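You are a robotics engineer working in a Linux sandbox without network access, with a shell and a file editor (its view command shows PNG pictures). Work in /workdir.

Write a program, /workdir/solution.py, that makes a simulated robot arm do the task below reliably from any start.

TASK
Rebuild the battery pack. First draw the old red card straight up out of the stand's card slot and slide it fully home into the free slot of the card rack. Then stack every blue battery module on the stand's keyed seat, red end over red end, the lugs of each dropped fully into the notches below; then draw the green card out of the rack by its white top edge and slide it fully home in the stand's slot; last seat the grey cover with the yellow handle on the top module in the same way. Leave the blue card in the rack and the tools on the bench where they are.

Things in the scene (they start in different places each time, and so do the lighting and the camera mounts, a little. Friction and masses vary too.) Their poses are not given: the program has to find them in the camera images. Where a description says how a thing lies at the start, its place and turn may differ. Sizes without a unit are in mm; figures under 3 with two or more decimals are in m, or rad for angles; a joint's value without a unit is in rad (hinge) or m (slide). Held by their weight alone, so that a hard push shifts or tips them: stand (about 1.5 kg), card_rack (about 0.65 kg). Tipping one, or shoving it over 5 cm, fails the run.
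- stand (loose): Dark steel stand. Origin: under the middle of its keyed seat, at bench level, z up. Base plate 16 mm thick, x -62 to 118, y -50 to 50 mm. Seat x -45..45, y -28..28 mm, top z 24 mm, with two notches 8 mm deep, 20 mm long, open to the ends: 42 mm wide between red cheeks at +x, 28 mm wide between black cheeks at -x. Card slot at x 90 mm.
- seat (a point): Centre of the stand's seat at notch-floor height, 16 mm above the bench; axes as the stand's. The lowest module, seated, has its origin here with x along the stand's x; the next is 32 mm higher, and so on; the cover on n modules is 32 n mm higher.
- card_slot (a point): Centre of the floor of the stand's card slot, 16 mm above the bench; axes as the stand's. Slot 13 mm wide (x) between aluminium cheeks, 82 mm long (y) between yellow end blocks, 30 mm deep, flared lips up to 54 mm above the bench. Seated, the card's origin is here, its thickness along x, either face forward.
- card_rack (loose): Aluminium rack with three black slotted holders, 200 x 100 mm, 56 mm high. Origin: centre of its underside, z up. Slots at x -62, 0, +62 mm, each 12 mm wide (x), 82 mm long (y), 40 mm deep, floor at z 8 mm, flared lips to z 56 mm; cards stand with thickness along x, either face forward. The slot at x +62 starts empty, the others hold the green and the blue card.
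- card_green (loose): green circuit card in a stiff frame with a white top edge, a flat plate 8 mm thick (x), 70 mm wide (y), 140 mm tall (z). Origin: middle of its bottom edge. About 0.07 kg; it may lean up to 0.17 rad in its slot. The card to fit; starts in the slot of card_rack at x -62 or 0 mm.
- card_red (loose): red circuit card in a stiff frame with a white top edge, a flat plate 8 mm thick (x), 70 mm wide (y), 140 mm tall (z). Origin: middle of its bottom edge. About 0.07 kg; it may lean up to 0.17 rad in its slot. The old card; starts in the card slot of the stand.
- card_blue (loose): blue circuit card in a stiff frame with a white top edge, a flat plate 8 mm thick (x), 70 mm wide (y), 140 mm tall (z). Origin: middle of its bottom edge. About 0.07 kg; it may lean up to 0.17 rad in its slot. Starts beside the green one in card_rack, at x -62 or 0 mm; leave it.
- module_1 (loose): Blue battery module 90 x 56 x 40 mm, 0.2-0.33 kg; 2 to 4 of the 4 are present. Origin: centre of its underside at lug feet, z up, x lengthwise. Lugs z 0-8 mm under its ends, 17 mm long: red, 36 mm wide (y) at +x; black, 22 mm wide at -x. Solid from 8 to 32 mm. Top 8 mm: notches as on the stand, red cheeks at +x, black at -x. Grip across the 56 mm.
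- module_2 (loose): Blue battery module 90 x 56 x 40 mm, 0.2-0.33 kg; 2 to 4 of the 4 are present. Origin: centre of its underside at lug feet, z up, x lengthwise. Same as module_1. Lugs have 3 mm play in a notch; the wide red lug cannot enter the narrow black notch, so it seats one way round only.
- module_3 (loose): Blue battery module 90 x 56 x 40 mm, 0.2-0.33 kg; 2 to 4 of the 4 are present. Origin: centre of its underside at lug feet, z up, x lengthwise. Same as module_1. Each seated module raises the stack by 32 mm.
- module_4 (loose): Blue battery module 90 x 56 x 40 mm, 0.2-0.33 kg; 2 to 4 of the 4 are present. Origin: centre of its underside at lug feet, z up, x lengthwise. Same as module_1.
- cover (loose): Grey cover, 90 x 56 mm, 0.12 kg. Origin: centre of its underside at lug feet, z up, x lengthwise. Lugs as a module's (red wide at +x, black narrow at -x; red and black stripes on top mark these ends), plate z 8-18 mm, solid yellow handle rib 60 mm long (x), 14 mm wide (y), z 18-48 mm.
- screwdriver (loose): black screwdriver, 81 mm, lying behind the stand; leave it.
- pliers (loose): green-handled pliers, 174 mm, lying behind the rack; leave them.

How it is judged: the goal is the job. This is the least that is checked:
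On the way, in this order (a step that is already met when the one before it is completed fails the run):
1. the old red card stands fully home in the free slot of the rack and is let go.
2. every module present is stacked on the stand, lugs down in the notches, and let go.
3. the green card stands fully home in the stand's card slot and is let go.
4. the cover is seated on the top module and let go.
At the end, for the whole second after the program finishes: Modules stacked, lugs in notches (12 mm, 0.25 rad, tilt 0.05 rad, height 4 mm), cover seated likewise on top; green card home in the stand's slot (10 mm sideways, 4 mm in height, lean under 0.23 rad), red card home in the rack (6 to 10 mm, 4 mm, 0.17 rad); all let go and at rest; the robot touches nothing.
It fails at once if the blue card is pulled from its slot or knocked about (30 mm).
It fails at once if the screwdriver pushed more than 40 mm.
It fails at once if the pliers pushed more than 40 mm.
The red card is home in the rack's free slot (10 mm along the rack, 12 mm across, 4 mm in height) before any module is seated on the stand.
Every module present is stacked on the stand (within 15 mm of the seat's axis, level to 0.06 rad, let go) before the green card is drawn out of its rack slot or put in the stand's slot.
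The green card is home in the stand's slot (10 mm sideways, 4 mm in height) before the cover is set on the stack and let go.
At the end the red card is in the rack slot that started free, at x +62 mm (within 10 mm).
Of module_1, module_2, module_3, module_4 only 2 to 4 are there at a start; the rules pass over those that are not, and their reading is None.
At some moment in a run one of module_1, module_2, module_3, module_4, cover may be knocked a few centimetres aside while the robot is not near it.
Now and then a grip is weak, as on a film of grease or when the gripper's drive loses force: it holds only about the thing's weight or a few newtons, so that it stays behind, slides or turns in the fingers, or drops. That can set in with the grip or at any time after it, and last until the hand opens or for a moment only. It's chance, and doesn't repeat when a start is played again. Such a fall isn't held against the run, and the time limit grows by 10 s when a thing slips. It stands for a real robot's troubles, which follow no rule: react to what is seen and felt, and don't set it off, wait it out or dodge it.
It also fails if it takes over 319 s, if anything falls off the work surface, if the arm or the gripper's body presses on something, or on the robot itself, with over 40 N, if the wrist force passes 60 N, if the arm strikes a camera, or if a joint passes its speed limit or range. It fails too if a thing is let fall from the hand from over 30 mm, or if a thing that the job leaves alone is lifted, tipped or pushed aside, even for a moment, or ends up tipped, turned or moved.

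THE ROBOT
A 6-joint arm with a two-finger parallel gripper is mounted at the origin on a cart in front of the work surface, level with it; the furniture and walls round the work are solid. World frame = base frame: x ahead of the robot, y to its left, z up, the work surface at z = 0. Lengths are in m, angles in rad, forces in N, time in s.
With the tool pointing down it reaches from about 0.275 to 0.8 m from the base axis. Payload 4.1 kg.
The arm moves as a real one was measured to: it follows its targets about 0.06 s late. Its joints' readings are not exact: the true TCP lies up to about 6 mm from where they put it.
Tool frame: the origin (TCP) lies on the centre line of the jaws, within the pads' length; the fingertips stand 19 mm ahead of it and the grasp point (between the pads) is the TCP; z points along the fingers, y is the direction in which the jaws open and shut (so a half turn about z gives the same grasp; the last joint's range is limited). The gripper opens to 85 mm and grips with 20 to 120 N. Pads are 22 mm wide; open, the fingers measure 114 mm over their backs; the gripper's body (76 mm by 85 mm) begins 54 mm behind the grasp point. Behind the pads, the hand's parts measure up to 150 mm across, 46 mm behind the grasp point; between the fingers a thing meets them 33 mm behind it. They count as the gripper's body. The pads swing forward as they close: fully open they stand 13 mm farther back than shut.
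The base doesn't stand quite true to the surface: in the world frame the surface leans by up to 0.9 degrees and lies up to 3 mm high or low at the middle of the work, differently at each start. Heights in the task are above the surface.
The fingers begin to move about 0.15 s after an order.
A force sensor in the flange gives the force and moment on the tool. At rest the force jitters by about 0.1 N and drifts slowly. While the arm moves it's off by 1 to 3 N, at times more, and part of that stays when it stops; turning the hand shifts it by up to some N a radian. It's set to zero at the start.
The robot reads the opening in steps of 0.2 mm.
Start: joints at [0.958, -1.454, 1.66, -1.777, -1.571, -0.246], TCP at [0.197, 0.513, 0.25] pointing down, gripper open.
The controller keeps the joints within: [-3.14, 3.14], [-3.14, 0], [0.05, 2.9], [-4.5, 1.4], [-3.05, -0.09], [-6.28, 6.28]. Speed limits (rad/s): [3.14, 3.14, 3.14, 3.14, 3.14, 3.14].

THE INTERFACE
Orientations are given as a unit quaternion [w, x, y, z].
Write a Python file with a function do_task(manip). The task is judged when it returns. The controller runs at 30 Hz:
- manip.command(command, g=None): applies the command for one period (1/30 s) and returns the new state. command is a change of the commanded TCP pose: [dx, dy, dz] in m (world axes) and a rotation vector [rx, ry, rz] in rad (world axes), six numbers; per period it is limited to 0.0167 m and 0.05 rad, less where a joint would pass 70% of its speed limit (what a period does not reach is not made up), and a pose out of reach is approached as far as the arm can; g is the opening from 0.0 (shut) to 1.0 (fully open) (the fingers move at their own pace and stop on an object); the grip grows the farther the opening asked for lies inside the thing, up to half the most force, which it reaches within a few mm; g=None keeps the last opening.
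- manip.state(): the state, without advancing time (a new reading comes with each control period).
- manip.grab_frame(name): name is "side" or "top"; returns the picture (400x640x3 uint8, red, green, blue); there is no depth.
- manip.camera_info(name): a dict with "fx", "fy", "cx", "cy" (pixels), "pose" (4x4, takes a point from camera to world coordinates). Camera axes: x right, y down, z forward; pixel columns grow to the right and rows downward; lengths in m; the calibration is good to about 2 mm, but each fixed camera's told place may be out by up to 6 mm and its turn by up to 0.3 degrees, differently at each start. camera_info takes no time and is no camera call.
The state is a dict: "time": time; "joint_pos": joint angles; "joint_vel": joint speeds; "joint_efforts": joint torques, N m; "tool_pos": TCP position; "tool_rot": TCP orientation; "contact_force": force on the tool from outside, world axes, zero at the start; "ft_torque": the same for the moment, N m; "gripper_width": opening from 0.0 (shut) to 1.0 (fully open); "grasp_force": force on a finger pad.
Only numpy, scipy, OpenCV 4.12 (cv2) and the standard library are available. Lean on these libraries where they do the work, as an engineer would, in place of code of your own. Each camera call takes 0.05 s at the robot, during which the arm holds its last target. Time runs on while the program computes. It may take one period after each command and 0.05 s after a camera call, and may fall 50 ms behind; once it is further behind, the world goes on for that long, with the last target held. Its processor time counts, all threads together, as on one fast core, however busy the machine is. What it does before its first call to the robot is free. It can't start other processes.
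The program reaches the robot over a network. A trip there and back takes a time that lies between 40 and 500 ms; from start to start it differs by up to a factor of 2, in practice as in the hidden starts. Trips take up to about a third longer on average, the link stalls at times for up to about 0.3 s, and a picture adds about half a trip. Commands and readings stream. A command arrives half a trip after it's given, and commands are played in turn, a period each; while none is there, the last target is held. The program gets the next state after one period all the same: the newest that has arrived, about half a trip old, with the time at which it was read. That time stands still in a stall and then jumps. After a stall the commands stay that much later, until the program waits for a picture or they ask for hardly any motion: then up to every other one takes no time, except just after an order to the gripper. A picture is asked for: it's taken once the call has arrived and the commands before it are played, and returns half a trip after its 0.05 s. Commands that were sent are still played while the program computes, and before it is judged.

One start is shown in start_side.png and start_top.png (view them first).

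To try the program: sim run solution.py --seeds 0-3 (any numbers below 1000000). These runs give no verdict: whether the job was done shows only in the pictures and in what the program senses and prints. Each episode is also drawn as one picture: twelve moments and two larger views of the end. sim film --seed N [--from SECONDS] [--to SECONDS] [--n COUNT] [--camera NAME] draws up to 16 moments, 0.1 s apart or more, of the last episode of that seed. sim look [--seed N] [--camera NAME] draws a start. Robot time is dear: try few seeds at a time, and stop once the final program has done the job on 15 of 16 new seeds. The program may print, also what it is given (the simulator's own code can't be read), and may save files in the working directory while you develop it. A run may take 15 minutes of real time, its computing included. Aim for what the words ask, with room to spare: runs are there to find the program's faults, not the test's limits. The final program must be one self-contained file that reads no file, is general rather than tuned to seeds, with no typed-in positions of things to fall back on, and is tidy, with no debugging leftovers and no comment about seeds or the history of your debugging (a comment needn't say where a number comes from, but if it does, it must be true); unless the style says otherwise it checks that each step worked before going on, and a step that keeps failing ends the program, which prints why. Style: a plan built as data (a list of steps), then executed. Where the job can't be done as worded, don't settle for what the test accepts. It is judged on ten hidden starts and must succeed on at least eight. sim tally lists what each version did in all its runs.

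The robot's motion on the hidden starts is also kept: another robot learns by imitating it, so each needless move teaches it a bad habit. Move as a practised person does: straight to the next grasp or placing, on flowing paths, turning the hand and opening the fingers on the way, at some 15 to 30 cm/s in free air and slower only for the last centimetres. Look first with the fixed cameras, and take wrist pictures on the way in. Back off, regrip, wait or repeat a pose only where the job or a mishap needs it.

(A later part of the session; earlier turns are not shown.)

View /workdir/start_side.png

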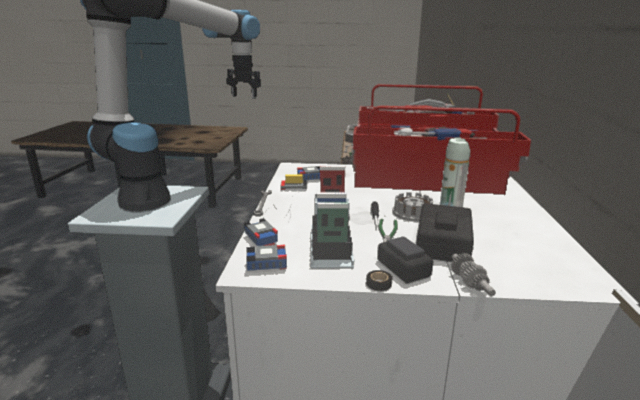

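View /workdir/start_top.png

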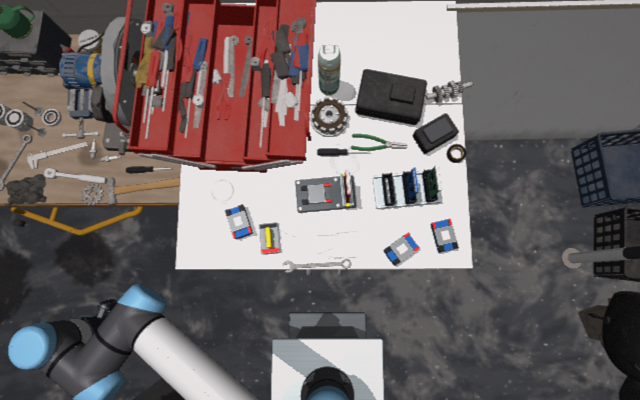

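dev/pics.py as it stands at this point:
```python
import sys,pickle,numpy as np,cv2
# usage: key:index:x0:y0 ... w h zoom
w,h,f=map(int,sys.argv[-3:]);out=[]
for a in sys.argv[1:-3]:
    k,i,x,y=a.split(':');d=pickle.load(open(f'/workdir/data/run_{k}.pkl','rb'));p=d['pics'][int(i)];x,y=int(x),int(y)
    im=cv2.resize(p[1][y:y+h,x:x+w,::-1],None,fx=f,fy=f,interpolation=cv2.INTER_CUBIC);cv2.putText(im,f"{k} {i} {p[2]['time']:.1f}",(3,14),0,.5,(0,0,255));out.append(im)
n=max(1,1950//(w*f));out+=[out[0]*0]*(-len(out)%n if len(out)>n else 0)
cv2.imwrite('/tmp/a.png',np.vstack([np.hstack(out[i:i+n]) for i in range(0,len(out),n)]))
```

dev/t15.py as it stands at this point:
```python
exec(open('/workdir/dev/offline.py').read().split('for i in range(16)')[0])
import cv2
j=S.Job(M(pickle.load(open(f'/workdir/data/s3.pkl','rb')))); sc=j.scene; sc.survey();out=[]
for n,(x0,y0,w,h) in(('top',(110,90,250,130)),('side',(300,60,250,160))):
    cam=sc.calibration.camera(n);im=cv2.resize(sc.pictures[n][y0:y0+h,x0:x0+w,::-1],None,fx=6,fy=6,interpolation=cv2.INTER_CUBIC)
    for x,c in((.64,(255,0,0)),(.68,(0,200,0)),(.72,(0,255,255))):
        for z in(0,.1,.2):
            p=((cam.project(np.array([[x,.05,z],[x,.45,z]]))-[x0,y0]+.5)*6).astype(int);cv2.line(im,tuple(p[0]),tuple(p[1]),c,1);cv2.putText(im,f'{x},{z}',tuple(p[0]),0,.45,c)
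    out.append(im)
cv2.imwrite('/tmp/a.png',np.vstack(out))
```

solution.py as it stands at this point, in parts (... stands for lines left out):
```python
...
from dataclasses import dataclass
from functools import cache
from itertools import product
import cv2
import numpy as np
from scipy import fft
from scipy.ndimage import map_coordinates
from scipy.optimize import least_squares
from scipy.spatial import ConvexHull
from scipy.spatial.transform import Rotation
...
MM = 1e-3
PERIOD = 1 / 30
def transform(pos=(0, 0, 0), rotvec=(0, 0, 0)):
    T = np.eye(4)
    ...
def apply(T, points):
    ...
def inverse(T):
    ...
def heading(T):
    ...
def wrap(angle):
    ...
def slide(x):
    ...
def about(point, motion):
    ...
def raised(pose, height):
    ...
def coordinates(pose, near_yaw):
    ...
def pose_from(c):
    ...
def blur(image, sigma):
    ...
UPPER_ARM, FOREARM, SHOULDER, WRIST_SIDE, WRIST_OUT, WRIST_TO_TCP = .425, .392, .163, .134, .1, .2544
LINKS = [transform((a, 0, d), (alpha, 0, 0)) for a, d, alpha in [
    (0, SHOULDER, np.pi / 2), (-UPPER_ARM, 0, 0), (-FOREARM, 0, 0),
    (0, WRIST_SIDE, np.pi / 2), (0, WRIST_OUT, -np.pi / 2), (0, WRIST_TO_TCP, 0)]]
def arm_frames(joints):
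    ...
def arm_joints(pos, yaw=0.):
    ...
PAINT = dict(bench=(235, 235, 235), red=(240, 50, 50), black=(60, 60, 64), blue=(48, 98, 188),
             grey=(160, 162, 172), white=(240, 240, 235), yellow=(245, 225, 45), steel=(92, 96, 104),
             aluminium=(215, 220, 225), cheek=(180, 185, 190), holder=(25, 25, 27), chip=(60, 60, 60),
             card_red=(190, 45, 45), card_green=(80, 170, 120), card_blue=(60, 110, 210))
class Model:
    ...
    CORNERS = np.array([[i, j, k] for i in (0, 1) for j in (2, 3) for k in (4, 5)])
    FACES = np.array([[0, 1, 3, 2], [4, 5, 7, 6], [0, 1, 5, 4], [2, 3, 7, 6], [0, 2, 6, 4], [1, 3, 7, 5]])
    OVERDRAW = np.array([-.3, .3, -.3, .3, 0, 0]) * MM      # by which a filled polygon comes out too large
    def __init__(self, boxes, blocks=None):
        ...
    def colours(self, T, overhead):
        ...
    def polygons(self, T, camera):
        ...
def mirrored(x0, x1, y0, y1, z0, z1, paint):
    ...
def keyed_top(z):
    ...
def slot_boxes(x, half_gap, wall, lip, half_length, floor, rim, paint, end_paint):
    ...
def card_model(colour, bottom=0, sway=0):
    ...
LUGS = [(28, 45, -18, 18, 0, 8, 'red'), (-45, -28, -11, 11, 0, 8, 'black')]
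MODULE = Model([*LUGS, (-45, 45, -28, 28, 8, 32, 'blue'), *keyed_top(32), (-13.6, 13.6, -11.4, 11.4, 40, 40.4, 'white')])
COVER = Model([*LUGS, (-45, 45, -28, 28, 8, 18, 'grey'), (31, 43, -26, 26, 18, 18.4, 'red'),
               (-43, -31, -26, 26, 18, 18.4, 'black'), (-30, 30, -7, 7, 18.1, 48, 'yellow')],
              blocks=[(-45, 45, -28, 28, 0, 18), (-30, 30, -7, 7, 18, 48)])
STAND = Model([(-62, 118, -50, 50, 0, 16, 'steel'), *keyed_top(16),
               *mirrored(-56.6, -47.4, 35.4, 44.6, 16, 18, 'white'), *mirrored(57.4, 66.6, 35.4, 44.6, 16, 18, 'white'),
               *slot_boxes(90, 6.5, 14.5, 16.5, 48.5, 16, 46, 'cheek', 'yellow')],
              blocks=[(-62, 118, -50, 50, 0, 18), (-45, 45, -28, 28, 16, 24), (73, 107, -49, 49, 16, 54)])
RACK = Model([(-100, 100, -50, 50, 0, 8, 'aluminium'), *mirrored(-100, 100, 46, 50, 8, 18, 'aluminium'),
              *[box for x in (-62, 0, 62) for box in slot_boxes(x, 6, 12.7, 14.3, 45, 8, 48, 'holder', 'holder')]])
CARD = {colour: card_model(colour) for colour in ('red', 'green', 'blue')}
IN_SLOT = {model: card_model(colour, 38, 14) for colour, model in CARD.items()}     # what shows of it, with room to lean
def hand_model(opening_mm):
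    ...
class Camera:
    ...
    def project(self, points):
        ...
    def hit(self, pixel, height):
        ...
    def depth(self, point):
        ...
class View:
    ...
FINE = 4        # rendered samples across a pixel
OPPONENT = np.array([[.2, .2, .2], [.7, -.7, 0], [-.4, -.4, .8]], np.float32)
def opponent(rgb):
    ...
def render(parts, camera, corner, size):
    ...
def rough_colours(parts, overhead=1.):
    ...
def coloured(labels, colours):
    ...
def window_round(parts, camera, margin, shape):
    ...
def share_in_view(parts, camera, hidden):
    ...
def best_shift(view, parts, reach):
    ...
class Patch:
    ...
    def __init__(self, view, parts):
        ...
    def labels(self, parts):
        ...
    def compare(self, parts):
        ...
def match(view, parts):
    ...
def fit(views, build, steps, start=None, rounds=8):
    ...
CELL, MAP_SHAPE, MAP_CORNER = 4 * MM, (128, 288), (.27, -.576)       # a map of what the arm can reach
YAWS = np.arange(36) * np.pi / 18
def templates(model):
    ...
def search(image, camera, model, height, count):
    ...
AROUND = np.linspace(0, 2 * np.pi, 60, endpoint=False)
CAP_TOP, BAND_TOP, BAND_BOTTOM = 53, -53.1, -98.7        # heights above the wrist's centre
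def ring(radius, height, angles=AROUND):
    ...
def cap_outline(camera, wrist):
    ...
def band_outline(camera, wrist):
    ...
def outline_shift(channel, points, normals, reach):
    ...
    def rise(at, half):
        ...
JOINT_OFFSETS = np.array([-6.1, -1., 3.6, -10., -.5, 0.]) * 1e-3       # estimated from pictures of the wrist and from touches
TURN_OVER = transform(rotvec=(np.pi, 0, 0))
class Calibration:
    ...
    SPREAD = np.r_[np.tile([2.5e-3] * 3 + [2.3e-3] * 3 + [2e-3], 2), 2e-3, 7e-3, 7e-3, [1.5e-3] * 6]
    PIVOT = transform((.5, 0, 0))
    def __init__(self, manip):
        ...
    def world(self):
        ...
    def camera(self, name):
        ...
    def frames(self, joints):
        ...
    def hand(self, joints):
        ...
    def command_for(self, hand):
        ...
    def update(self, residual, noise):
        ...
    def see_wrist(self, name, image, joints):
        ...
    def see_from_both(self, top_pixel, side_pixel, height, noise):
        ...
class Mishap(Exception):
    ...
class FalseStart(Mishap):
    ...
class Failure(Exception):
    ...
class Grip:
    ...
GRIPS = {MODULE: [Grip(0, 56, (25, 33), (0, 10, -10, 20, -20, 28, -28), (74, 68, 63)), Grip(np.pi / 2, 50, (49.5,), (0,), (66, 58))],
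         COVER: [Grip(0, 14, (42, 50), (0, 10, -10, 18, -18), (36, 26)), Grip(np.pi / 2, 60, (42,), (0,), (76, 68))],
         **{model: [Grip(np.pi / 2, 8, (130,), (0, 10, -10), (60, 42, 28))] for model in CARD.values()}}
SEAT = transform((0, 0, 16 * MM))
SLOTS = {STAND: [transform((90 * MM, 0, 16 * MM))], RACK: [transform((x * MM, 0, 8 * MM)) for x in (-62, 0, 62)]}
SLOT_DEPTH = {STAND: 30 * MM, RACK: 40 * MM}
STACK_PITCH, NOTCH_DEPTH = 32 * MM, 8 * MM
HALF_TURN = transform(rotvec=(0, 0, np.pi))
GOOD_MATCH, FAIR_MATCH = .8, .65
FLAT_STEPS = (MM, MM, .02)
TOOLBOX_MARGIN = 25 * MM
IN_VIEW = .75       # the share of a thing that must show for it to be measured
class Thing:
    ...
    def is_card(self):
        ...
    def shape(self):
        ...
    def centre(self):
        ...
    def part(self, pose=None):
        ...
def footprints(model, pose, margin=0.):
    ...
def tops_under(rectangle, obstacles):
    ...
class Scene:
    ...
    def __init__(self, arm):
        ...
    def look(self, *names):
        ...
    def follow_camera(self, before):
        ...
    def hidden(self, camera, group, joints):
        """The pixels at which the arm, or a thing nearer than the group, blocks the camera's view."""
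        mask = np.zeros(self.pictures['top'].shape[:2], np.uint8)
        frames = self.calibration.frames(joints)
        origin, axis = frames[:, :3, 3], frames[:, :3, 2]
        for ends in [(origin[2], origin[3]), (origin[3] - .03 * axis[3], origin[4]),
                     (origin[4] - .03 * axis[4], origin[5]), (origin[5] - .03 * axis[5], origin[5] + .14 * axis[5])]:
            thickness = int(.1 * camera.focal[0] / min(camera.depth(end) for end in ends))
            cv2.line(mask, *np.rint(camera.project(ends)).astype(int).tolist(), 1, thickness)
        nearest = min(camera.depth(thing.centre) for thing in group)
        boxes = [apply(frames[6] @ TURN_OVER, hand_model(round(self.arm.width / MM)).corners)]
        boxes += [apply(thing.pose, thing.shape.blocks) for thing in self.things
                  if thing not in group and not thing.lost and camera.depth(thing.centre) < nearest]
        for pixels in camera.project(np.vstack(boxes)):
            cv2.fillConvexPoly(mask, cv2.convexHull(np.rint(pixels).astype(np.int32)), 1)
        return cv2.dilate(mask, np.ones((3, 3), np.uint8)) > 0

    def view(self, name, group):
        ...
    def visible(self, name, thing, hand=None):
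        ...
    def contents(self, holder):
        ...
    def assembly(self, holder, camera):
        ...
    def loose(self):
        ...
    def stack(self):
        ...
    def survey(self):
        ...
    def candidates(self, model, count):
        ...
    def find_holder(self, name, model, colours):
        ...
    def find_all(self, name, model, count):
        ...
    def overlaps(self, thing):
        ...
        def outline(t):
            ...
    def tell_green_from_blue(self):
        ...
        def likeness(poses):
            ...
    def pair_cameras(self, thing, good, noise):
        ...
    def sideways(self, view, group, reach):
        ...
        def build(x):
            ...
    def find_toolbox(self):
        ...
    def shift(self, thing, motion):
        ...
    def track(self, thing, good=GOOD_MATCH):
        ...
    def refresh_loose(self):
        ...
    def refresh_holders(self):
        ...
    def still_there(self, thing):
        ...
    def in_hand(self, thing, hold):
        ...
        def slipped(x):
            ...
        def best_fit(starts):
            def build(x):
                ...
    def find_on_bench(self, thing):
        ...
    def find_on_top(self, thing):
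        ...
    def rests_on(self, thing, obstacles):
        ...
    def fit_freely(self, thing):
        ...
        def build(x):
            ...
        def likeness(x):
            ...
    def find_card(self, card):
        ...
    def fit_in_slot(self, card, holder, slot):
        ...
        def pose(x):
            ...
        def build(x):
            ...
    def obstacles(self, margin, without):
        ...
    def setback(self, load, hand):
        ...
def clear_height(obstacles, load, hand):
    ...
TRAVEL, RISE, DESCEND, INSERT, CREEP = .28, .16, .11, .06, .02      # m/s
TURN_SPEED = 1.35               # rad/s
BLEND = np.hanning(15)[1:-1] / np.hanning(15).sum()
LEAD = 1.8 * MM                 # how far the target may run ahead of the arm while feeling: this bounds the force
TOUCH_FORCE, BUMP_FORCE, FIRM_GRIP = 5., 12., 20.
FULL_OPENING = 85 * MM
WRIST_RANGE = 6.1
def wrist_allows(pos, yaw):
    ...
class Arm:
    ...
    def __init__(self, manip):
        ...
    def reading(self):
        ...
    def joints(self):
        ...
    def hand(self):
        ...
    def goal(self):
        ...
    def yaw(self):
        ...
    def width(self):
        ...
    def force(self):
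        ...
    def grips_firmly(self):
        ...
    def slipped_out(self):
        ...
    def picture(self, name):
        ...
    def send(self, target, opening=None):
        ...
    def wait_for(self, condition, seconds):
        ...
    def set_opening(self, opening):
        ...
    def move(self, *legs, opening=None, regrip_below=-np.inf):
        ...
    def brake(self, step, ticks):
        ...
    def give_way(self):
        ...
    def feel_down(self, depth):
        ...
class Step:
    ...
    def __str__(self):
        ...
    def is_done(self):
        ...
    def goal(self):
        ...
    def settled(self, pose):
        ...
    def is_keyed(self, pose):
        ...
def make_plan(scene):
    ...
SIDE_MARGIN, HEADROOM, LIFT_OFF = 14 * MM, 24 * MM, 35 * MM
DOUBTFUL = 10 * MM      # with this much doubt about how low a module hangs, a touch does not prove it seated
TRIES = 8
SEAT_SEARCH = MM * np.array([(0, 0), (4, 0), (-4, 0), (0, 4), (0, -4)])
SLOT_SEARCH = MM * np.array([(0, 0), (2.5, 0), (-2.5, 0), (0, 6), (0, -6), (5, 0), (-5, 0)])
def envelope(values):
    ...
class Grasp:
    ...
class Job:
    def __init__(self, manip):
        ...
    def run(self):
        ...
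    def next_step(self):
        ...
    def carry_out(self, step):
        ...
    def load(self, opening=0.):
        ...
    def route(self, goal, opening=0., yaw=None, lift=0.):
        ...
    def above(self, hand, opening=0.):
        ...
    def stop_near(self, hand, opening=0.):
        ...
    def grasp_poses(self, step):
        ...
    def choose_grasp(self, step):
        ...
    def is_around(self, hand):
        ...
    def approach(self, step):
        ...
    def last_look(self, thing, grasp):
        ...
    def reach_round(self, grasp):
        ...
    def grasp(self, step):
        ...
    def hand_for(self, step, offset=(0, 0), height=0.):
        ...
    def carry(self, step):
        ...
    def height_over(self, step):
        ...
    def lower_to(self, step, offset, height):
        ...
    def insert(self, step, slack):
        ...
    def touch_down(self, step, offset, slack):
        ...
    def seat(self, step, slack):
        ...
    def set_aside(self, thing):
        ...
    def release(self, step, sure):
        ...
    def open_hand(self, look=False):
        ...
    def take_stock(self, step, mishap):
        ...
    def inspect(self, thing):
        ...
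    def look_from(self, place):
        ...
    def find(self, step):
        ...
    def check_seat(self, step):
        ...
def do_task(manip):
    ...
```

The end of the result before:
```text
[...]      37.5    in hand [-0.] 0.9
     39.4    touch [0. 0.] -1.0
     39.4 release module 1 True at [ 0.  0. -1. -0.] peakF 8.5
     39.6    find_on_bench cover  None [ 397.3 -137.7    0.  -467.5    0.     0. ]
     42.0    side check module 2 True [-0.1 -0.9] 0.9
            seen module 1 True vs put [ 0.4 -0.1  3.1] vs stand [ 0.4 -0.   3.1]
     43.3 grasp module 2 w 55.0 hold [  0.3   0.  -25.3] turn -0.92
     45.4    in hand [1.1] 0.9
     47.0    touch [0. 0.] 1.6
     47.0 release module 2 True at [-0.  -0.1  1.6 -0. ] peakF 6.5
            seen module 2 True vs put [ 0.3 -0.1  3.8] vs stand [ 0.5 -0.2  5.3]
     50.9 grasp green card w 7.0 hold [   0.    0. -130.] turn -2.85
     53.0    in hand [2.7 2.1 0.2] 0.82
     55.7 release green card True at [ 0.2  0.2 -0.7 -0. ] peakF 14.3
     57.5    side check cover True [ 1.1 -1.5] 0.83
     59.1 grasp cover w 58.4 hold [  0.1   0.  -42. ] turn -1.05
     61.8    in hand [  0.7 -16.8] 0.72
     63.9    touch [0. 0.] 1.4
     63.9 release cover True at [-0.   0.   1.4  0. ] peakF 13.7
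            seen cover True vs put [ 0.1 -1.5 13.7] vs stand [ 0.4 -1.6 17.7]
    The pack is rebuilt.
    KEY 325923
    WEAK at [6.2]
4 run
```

```bash
cd /workdir && tail -6 /tmp/last.log; python - <<'EOF'
import pickle
d=pickle.load(open('data/run_345141.pkl','rb'))
print([(i,p[0],round(p[2]['time'],1)) for i,p in enumerate(d['pics'])])
EOF
```

```text
    WEAK at [6.2]
seed 0 drawn, picture: /workdir/pics/film_51_0.png
seed 1 drawn, picture: /workdir/pics/film_51_1.png
seed 2 drawn, picture: /workdir/pics/film_51_2.png
seed 3 drawn, picture: /workdir/pics/film_51_3.png
4 run
[(0, 'top', 0.7), (1, 'side', 0.8), (2, 'top', 4.5), (3, 'side', 4.6), (4, 'top', 5.3), (5, 'side', 7.1), (6, 'top', 10.1), (7, 'side', 11.7), (8, 'top', 12.8), (9, 'side', 14.7), (10, 'top', 19.7), (11, 'side', 19.8), (12, 'top', 20.9), (13, 'top', 22.5), (14, 'top', 29.5), (15, 'side', 29.7), (16, 'side', 30.8), (17, 'top', 32.0), (18, 'side', 33.9), (19, 'top', 36.5), (20, 'top', 38.0), (21, 'top', 39.6), (22, 'side', 41.5), (23, 'top', 46.6), (24, 'side', 46.7), (25, 'side', 48.6), (26, 'top', 49.7), (27, 'side', 52.0), (28, 'top', 53.7), (29, 'top', 55.6), (30, 'top', 57.3), (31, 'side', 59.8), (32, 'top', 61.6), (33, 'top', 63.6), (34, 'side', 63.7), (35, 'top', 64.8), (36, 'side', 67.4), (37, 'top', 70.1), (38, 'top', 72.0), (39, 'top', 73.7), (40, 'side', 76.0), (41, 'top', 77.9), (42, 'top', 79.5), (43, 'side', 79.7)]
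```

```bash
cd /workdir && python dev/pics.py 345141:23:285:155 345141:26:285:155 345141:29:285:155 345141:30:285:155 345141:33:285:155 345141:42:285:155 100 80 6
```

View /tmp/a.png

View /workdir/pics/film_51_3.png

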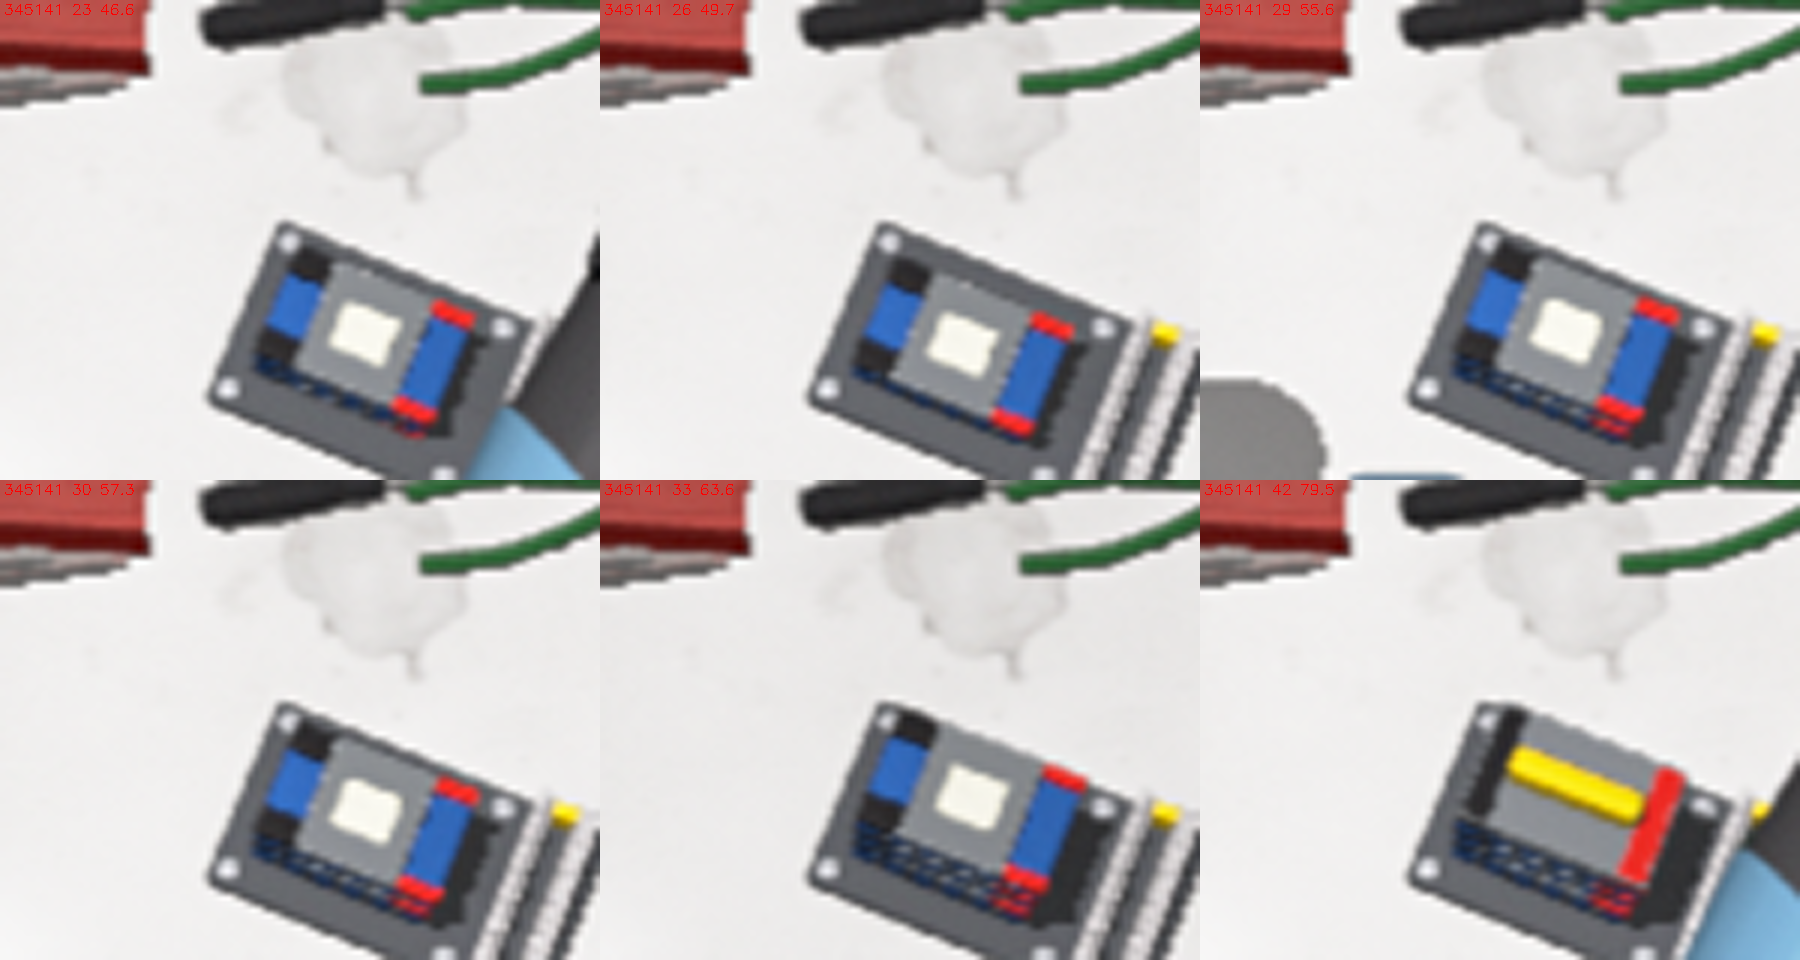

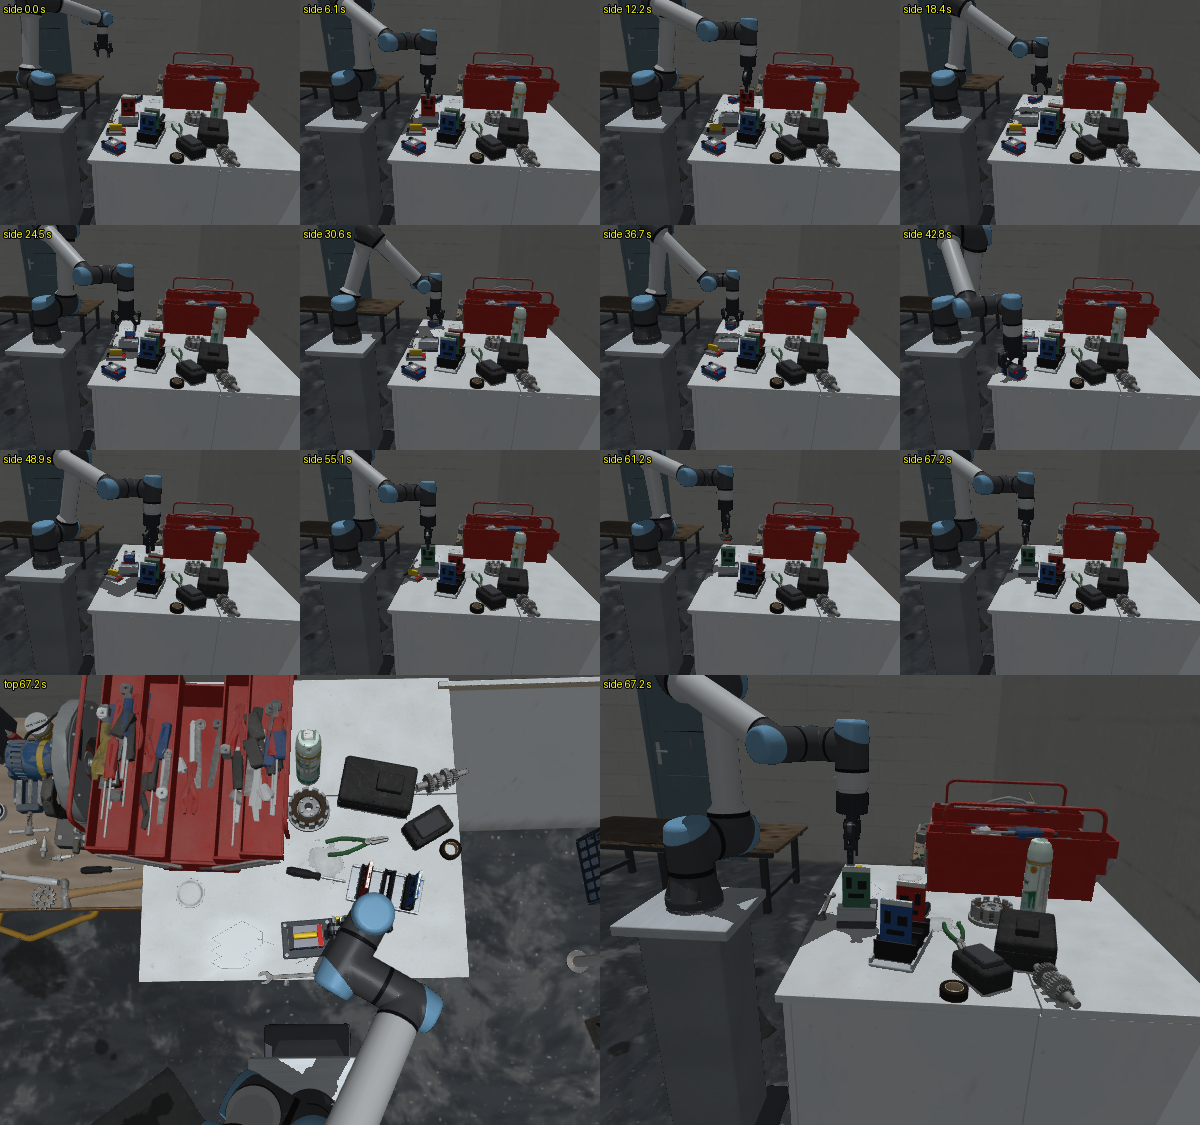

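```bash
cd /workdir && python - <<'EOF'
s=open('solution.py').read()
a="""                  if thing not in group and not thing.lost and camera.depth(thing.centre) < nearest]"""
assert a in s
s=s.replace(a,"""                  if thing not in [*group, self.held] and not thing.lost and camera.depth(thing.centre) < nearest]""")
open('solution.py','w').write(s)
import ast,re,collections
t=ast.parse(s)
names=[n.name for n in ast.walk(t) if isinstance(n,(ast.FunctionDef,ast.ClassDef))]
for n in t.body:
    if isinstance(n,ast.Assign): names+=[x.id for tg in n.targets for x in ast.walk(tg) if isinstance(x,ast.Name)]
    if isinstance(n,(ast.Import,ast.ImportFrom)): names+=[a.asname or a.name for a in n.names]
print('unused:',[n for n in names if len(re.findall(r'\b'+n+r'\b',s))<2])
print('long lines',sum(len(l)>140 for l in s.splitlines()), max(map(len,s.splitlines())))
EOF
sed -n '/^class Job/,$p' solution.py | sed -n '1,60p;175,345p'
```

```text
unused: ['do_task', '__str__']
long lines 3 146
class Job:
    def __init__(self, manip):
        self.arm = Arm(manip)
        self.scene = Scene(self.arm)
        self.start = self.arm.goal
        self.plan = []
        self.spots = []         # where the modules and the cover stood on the bench at first
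        self.width = None       # of the held thing, between the pads
        self.hold = None        # its pose in the hand
        self.origin = None      # its pose and its holder before it was gripped

    def run(self):
        self.scene.survey()
        self.plan, self.spots = make_plan(self.scene), [thing.pose for thing in self.scene.loose()]
        tries = dict.fromkeys(self.plan, 0)
        while step := self.next_step():
            tries[step] += 1
            if tries[step] > TRIES:
                raise Failure(f'{step} went wrong {TRIES} times')
            try:
                self.carry_out(step)
            except Mishap as mishap:
                print(f'{self.arm.state["time"]:.1f} s, {step}: {mishap}')
                self.take_stock(step, mishap)

    def next_step(self):
        return next((step for step in self.plan if not step.is_done()), None)

    def carry_out(self, step):
        if step.thing.lost:
            self.find(step)
        if self.next_step() is step:
            if self.scene.held is None:
                self.approach(step)
                self.grasp(step)
            else:
                self.inspect(step.holder)
            if step.thing.askew:
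                self.set_aside(step.thing)
            else:
                slack = self.carry(step)
                self.release(step, self.insert(step, slack) if step.thing.is_card else self.seat(step, slack))
        if self.next_step() is None:
            self.inspect(step.thing)

    # -- paths

    def load(self, opening=0.):
        held = self.scene.held
        return [(hand_model(round(max(opening, self.arm.width) / MM)), np.eye(4))] + ([(held.model, self.hold)] if held else [])

    def route(self, goal, opening=0., yaw=None, lift=0.):
        """Legs straight up by lift at least, over the lowest arch that clears everything, and straight down to the goal."""
        start = coordinates(self.arm.goal, self.arm.yaw)
        end = coordinates(goal, start[3] if yaw is None else yaw)
        if not wrist_allows(end[:3], end[3]):
            end[3] -= 2 * np.pi * np.sign(end[3])
        stations = np.linspace(start, end, 4 + int(np.linalg.norm(end[:2] - start[:2]) / .02 + abs(end[3] - start[3]) / .3))
        load, obstacles = self.load(opening), self.scene.obstacles(SIDE_MARGIN, [self.scene.held])
        setbacks = np.array([self.scene.setback(load, pose_from(c)) for c in stations])

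    # -- putting down

    def hand_for(self, step, offset=(0, 0), height=0.):
        """The hand pose that has the held thing at its goal, shifted by an offset and a height."""
        turns = (0, np.pi) if step.thing.is_card else (0,)
        poses = [step.goal() @ transform((*offset, height), (0, 0, turn)) @ inverse(self.hold) for turn in turns]
        return min(poses, key=lambda pose: abs(wrap(heading(pose) - self.arm.yaw)))

    def carry(self, step):
        """Brings the thing over its goal and checks from the side how it sits in the fingers.

        Returns by how much lower than thought it may hang.
        """
        arm, scene, thing = self.arm, self.scene, step.thing
        low = np.linalg.norm((arm.goal @ self.hold)[:3, 3] - self.origin[0][:3, 3]) < 5 * MM
        over = self.above(self.hand_for(step))
        for lift in np.arange(0, .08, .01):
            stop = raised(over, lift)
            thing.pose = stop @ self.hold
            if scene.visible('side', thing, stop) > .42:
                break
        arm.move(*self.route(stop, lift=LIFT_OFF if low else 0.), regrip_below=arm.target[2] + 20 * MM if low else -np.inf)
        scene.look('side')
        seen = scene.in_hand(thing, self.hold)
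        if seen is None:
            return 25 * MM
        feet = thing.model.blocks[0, ::2]
        moved = apply(seen, feet) - apply(self.hold, feet)
        if moved[:, 2].mean() < -3.5 * MM or np.abs(moved).max() > 5 * MM:
            print(f'{arm.state["time"]:.1f} s, {step}: it has slid by {np.abs(moved).max() / MM:.0f} mm in the fingers')
            self.hold = seen
            return 5 * MM if thing.is_card else DOUBTFUL
        return max(-moved[:, 2].mean(), 0.) if arm.grips_firmly else 4 * MM

    def height_over(self, step):
        return apply(inverse(step.goal()), (self.arm.hand @ self.hold)[:3, 3])[2]

    def lower_to(self, step, offset, height):
        """Lowers the held thing straight to a height over its goal, lifting it off first if it rests on something."""
        now = apply(inverse(step.goal()), (self.arm.goal @ self.hold)[:3, 3])
        first = self.hand_for(step, now[:2], height) if now[2] < height else self.hand_for(step, offset, max(now[2] - 5 * MM, height))
        self.arm.move((first, INSERT if now[2] < height else DESCEND), (self.hand_for(step, offset, height), DESCEND))

    def insert(self, step, slack):
        """Feels the card past the lips and slides it to the slot's floor. Returns whether it was felt to be home."""
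        depth = SLOT_DEPTH[step.holder.model]
        for offset in SLOT_SEARCH:
            self.lower_to(step, offset, depth + 5 * MM + slack)
            if not self.arm.feel_down(7 * MM + slack):
                break
            slack = max(slack, self.height_over(step) - depth - 3 * MM)
        else:
            raise Mishap('it does not enter the slot')
        self.arm.move((self.hand_for(step, offset, 2.5 * MM + slack), INSERT))
        return self.arm.feel_down(7 * MM + slack) and self.height_over(step) < 3 * MM

    def touch_down(self, step, offset, slack):
        """Feels down from over the notches. Returns the height over the goal at which the thing was stopped, or nan."""
        self.lower_to(step, offset, NOTCH_DEPTH + 2 * MM + slack)
        return self.height_over(step) if self.arm.feel_down(NOTCH_DEPTH + 6 * MM + 1.5 * slack) else np.nan

    def seat(self, step, slack):
        """Feels the lugs into the notches. Returns whether they were felt to go straight to the floor.

        If they stop short, the places round about are tried until one turns out clearly lower than another.
        """
        heights = [self.touch_down(step, SEAT_SEARCH[0], slack)]
        if slack >= DOUBTFUL or np.isnan(heights[0]):
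            return False
        if heights[0] < (NOTCH_DEPTH + slack) / 2:
            return True
        for offset in SEAT_SEARCH[1:]:
            heights.append(self.touch_down(step, offset, heights[0]))
            if np.isnan(heights[-1]) or heights[-1] < heights[0] - 5 * MM:
                return False
            if heights[-1] > heights[0] + 5 * MM:
                break
        self.touch_down(step, SEAT_SEARCH[0], heights[0])
        return False

    def set_aside(self, thing):
        """Puts a thing that was picked up askew on a free spot of the bench, to settle flat for a true grip."""
        obstacles = self.scene.obstacles(25 * MM, [thing])
        free = [spot for spot in self.spots if not tops_under(footprints(thing.model, spot)[0][0], obstacles)]
        if not free:
            raise Failure(f'there is no free spot for the {thing.name}')
        spot = min(free, key=lambda spot: np.linalg.norm(spot[:2, 3] - thing.centre[:2]))
        hands = [spot @ turn @ inverse(self.hold) for turn in (np.eye(4), HALF_TURN)]
        hand = min(hands, key=lambda hand: abs(wrap(heading(hand) - self.arm.yaw)))
        self.arm.move(*self.route(raised(hand, 20 * MM), lift=LIFT_OFF))
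        self.arm.feel_down(35 * MM)
        thing.pose, thing.lost = hand @ self.hold, True
        self.open_hand()

    def release(self, step, sure):
        """Lets go, and uses the moment that the fingers take for a look at the rest of the bench."""
        thing = step.thing
        thing.pose = step.settled(self.arm.hand @ self.hold)
        thing.holder, thing.lost = (step.holder, False) if sure else (None, True)
        self.open_hand(look=sure)
        if not sure:
            raise Mishap('it may not be home, and needs a look')

    def open_hand(self, look=False):
        arm = self.arm
        arm.gripped = self.scene.held = None
        arm.set_opening(self.width + 18 * MM)
        if look:
            self.scene.look('top')
            self.scene.refresh_holders()
            self.scene.refresh_loose()
        if not arm.wait_for(lambda: arm.width > self.width + 2 * MM, 3.):
            raise Failure('the fingers do not open')

    # -- checking and recovering

    def take_stock(self, step, mishap):
        """Decides, after a mishap, what is still known about the step's thing, and frees the hand unless it holds it."""
        arm, thing = self.arm, step.thing
        if self.scene.held is None:
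            thing.lost = thing.lost or not (thing.is_card or step.is_done())
        elif isinstance(mishap, FalseStart):
            thing.pose, thing.holder = self.origin
            arm.gripped = None
            arm.wait_for(lambda: arm.reading()[2] > arm.target[2] - 2 * MM, 1.)
            arm.feel_down((arm.goal @ self.hold)[2, 3] - thing.pose[2, 3])
            self.open_hand()
        elif arm.gripped is None or arm.slipped_out:
            thing.pose, thing.holder, thing.lost = self.origin[0], None, True
            below = arm.hand @ self.hold
            if np.linalg.norm(below[:2, 3] - thing.pose[:2, 3]) > 25 * MM:
                floor = clear_height(self.scene.obstacles(0, [thing]), [(thing.model, np.eye(4))], below)
                thing.pose = raised(below, min(floor - below[2, 3], 0))
            self.open_hand()

    def inspect(self, thing):
        """Withdraws to the nearest place from which the arm leaves the top camera a view of the thing, and looks."""
        here = self.above(self.arm.goal)
        here[0, 3] = min(here[0, 3], self.scene.stand.pose[0, 3])
        places = (self.stop_near(transform((0, side * distance, 0)) @ here)
                  for distance in np.arange(0, .45, .03) for side in (-1, 1) if abs(here[1, 3] + side * distance) < .5)
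        self.look_from(next((place for place in places if self.scene.visible('top', thing, place) > .97), self.start))

    def look_from(self, place):
        scene = self.scene
        self.arm.move(*self.route(place))
        scene.look('top', 'side')
        scene.refresh_loose()
        for thing in scene.loose():
            if thing.lost:
                scene.find_on_top(thing)
        if not any(thing.lost for thing in scene.loose()):
            scene.refresh_holders()

    def find(self, step):
        """Looks for the step's thing, from nearby first and then with the arm right out of the way."""
        scene, thing = self.scene, step.thing
        if thing.is_card:
            self.arm.move((self.above(self.arm.goal), RISE))
            scene.look('side')
            scene.find_card(thing)
        else:
            self.inspect(thing)
        if thing.lost:
            self.look_from(self.start)
        if thing.lost and thing.is_card:
            scene.find_card(thing)
        if thing.lost:
            raise Failure(f'the {thing.name} is lost, or lies so that it cannot be picked up')
        if thing.askew and thing.pose[2, 2] > .999:
```

```bash
cd /workdir && cat dev/offline.py | head -30; export OMP_NUM_THREADS=1 OPENBLAS_NUM_THREADS=1; cat > /tmp/gap.py <<'EOF'
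import sys,pickle; sys.path.insert(0,'/workdir')
import solution as S, numpy as np
src=open('/workdir/dev/offline.py').read()
exec(src[:src.index('for ')] if False else '')
EOF
awk 'length>140{print FILENAME":"NR": "$0}' solution.py
```

```text
import sys,pickle,time; sys.path.insert(0,'/workdir')
import solution as S, numpy as np
np.set_printoptions(precision=1,suppress=True,linewidth=200)
class M:
    def __init__(s,d): s.d=d
    def state(s): return s.d['state']
    def camera_info(s,n): return s.d[n+'_info']
    def grab_frame(s,n): return s.d[n][0]
for m in (S.MODULE,S.COVER,S.STAND,S.RACK): S.templates(m)
for i in range(16):
    j=S.Job(M(pickle.load(open(f'/workdir/data/s{i}.pkl','rb')))); t=time.process_time(); j.scene.survey(); t=time.process_time()-t
    sc=j.scene; plan=S.make_plan(sc)
    print(i,round(t,2),len(sc.modules),'green x',round((S.inverse(sc.rack.pose)@sc.green.pose)[0,3]*1e3),round(S.heading(sc.rack.pose),2),round(S.heading(sc.stand.pose),2),[(round(j.choose_grasp(s).opening*1e3),round(j.choose_grasp(s).width*1e3),round(j.choose_grasp(s).blocked*1e3)) for s in plan],np.array(sc.toolbox)*1e3)
solution.py:278:     scores = cv2.matchTemplate(opponent(area), opponent(coloured(labels, rough_colours(parts, view.overhead))), cv2.TM_CCOEFF_NORMED, mask=mask)
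solution.py:348:             slopes = np.stack([opponent(coloured(patch.labels(build(x + d)), colours) - coloured(patch.labels(build(x - d)), colours)).ravel() / 2
solution.py:1274:                 if np.linalg.norm(other.centre - thing.centre) < .13 and scene.visible('side', other) > IN_VIEW and not scene.still_there(other):
```

```bash
cd /workdir && python - <<'EOF'
s=open('solution.py').read()
def rep(a,b):
    global s
    assert s.count(a)==1,a
    s=s.replace(a,b)
rep("""    scores = cv2.matchTemplate(opponent(area), opponent(coloured(labels, rough_colours(parts, view.overhead))), cv2.TM_CCOEFF_NORMED, mask=mask)
""","""    look = coloured(labels, rough_colours(parts, view.overhead))
    scores = cv2.matchTemplate(opponent(area), opponent(look), cv2.TM_CCOEFF_NORMED, mask=mask)
""")
rep("""            slopes = np.stack([opponent(coloured(patch.labels(build(x + d)), colours) - coloured(patch.labels(build(x - d)), colours)).ravel() / 2
                               for d in np.diag(steps)])
""","""            ahead, behind = [np.stack([coloured(patch.labels(build(x + d)), colours) for d in np.diag(s)]) for s in (steps, -steps)]
            slopes = opponent(ahead - behind).reshape(len(x), -1) / 2
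""")
rep("""                if np.linalg.norm(other.centre - thing.centre) < .13 and scene.visible('side', other) > IN_VIEW and not scene.still_there(other):
""","""                near = np.linalg.norm(other.centre - thing.centre) < .13
                if near and scene.visible('side', other) > IN_VIEW and not scene.still_there(other):
""")
rep("obstacles = self.scene.obstacles(25 * MM, [thing])","obstacles = self.scene.obstacles(SIDE_MARGIN, [thing])")
open('solution.py','w').write(s)
EOF
export OMP_NUM_THREADS=1 OPENBLAS_NUM_THREADS=1; (cat dev/offline.py; echo "    print('   gaps',[next((m for m in range(0,60,2) if S.tops_under(S.footprints(t.model,t.pose)[0][0],sc.obstacles(m*1e-3,[t]))),60) for t in sc.loose()])") > /tmp/gap.py; python /tmp/gap.py | cut -c1-150
```

```text
0 0.43 4 green x 0 1.62 -1.96 [(60, 8, 0), (74, 56, 0), (74, 56, 0), (74, 56, 0), (74, 56, 0), (42, 8, 0), (36, 14, 0)] [650.2  17.3 677. ]
   gaps [32, 44, 60, 36, 32]
1 0.43 3 green x -62 1.46 -1.21 [(60, 8, 0), (74, 56, 0), (74, 56, 0), (74, 56, 0), (42, 8, 0), (36, 14, 0)] [651.2  35.1 683.1]
   gaps [48, 50, 38, 38]
2 0.38 3 green x 1 1.3 -1.9 [(60, 8, 0), (74, 56, 0), (74, 56, 0), (74, 56, 0), (42, 8, 0), (36, 14, 0)] [657.8  22.1 680.2]
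   gaps [44, 26, 32, 24]
3 0.35 2 green x 0 1.35 -1.51 [(60, 8, 0), (74, 56, 0), (74, 56, 0), (42, 8, 0), (36, 14, 0)] [655.3  20.5 622.6]
   gaps [60, 44, 46]
4 0.37 3 green x -62 1.35 -1.91 [(60, 8, 0), (74, 56, 0), (74, 56, 0), (74, 56, 0), (42, 8, 0), (36, 14, 0)] [656.4  18.8 679.2]
   gaps [48, 44, 40, 60]
5 0.35 2 green x 0 1.29 -1.75 [(60, 8, 0), (74, 56, 0), (74, 56, 0), (42, 8, 0), (36, 14, 0)] [655.7  20.2 680.1]
   gaps [60, 54, 46]
6 0.4 4 green x 0 1.43 -1.67 [(60, 8, 0), (74, 56, 0), (74, 56, 0), (74, 56, 0), (74, 56, 0), (42, 8, 0), (36, 14, 0)] [653.8  28.5 624.5]
   gaps [26, 30, 28, 32, 32]
7 0.43 4 green x -62 1.67 -1.79 [(60, 8, 0), (74, 56, 0), (74, 56, 0), (74, 56, 0), (74, 56, 0), (42, 8, 0), (36, 14, 0)] [652.5  28.3 623. ]
   gaps [44, 28, 60, 44, 22]
8 0.38 3 green x 0 1.45 -1.34 [(60, 8, 0), (74, 56, 0), (74, 56, 0), (74, 56, 0), (42, 8, 0), (36, 14, 0)] [655.8  15.7 675.7]
   gaps [34, 36, 30, 26]
9 0.39 2 green x 0 1.72 -1.35 [(60, 8, 0), (74, 56, 0), (74, 56, 0), (42, 8, 0), (36, 14, 0)] [654.2  19.8 621. ]
   gaps [36, 60, 24]
10 0.42 3 green x -62 1.67 -1.85 [(60, 8, 0), (74, 56, 0), (74, 56, 0), (74, 56, 0), (42, 8, 0), (36, 14, 0)] [647.2  20.7 678.7]
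   gaps [50, 60, 56, 30]
11 0.41 3 green x -62 1.34 -1.95 [(60, 8, 0), (74, 56, 0), (74, 56, 0), (74, 56, 0), (42, 8, 0), (36, 14, 0)] [653.3  20.1 680.1]
   gaps [28, 36, 46, 32]
12 0.36 3 green x -62 1.33 -1.83 [(60, 8, 0), (74, 56, 0), (74, 56, 0), (74, 56, 0), (42, 8, 0), (36, 14, 0)] [653.7  26.2 681.6]
   gaps [34, 16, 60, 30]
13 0.37 2 green x -62 1.27 -1.76 [(60, 8, 0), (74, 56, 0), (74, 56, 0), (42, 8, 0), (36, 14, 0)] [653.8  32.  682.4]
   gaps [60, 60, 60]
14 0.38 2 green x -62 1.62 -1.28 [(60, 8, 0), (74, 56, 0), (74, 56, 0), (42, 8, 0), (36, 14, 0)] [645.5  26.3 690.7]
   gaps [38, 60, 26]
15 0.39 3 green x -62 1.43 -1.93 [(60, 8, 0), (74, 56, 0), (74, 56, 0), (74, 56, 0), (42, 8, 0), (36, 14, 0)] [650.2  26.6 687.2]
   gaps [42, 30, 32, 26]
```

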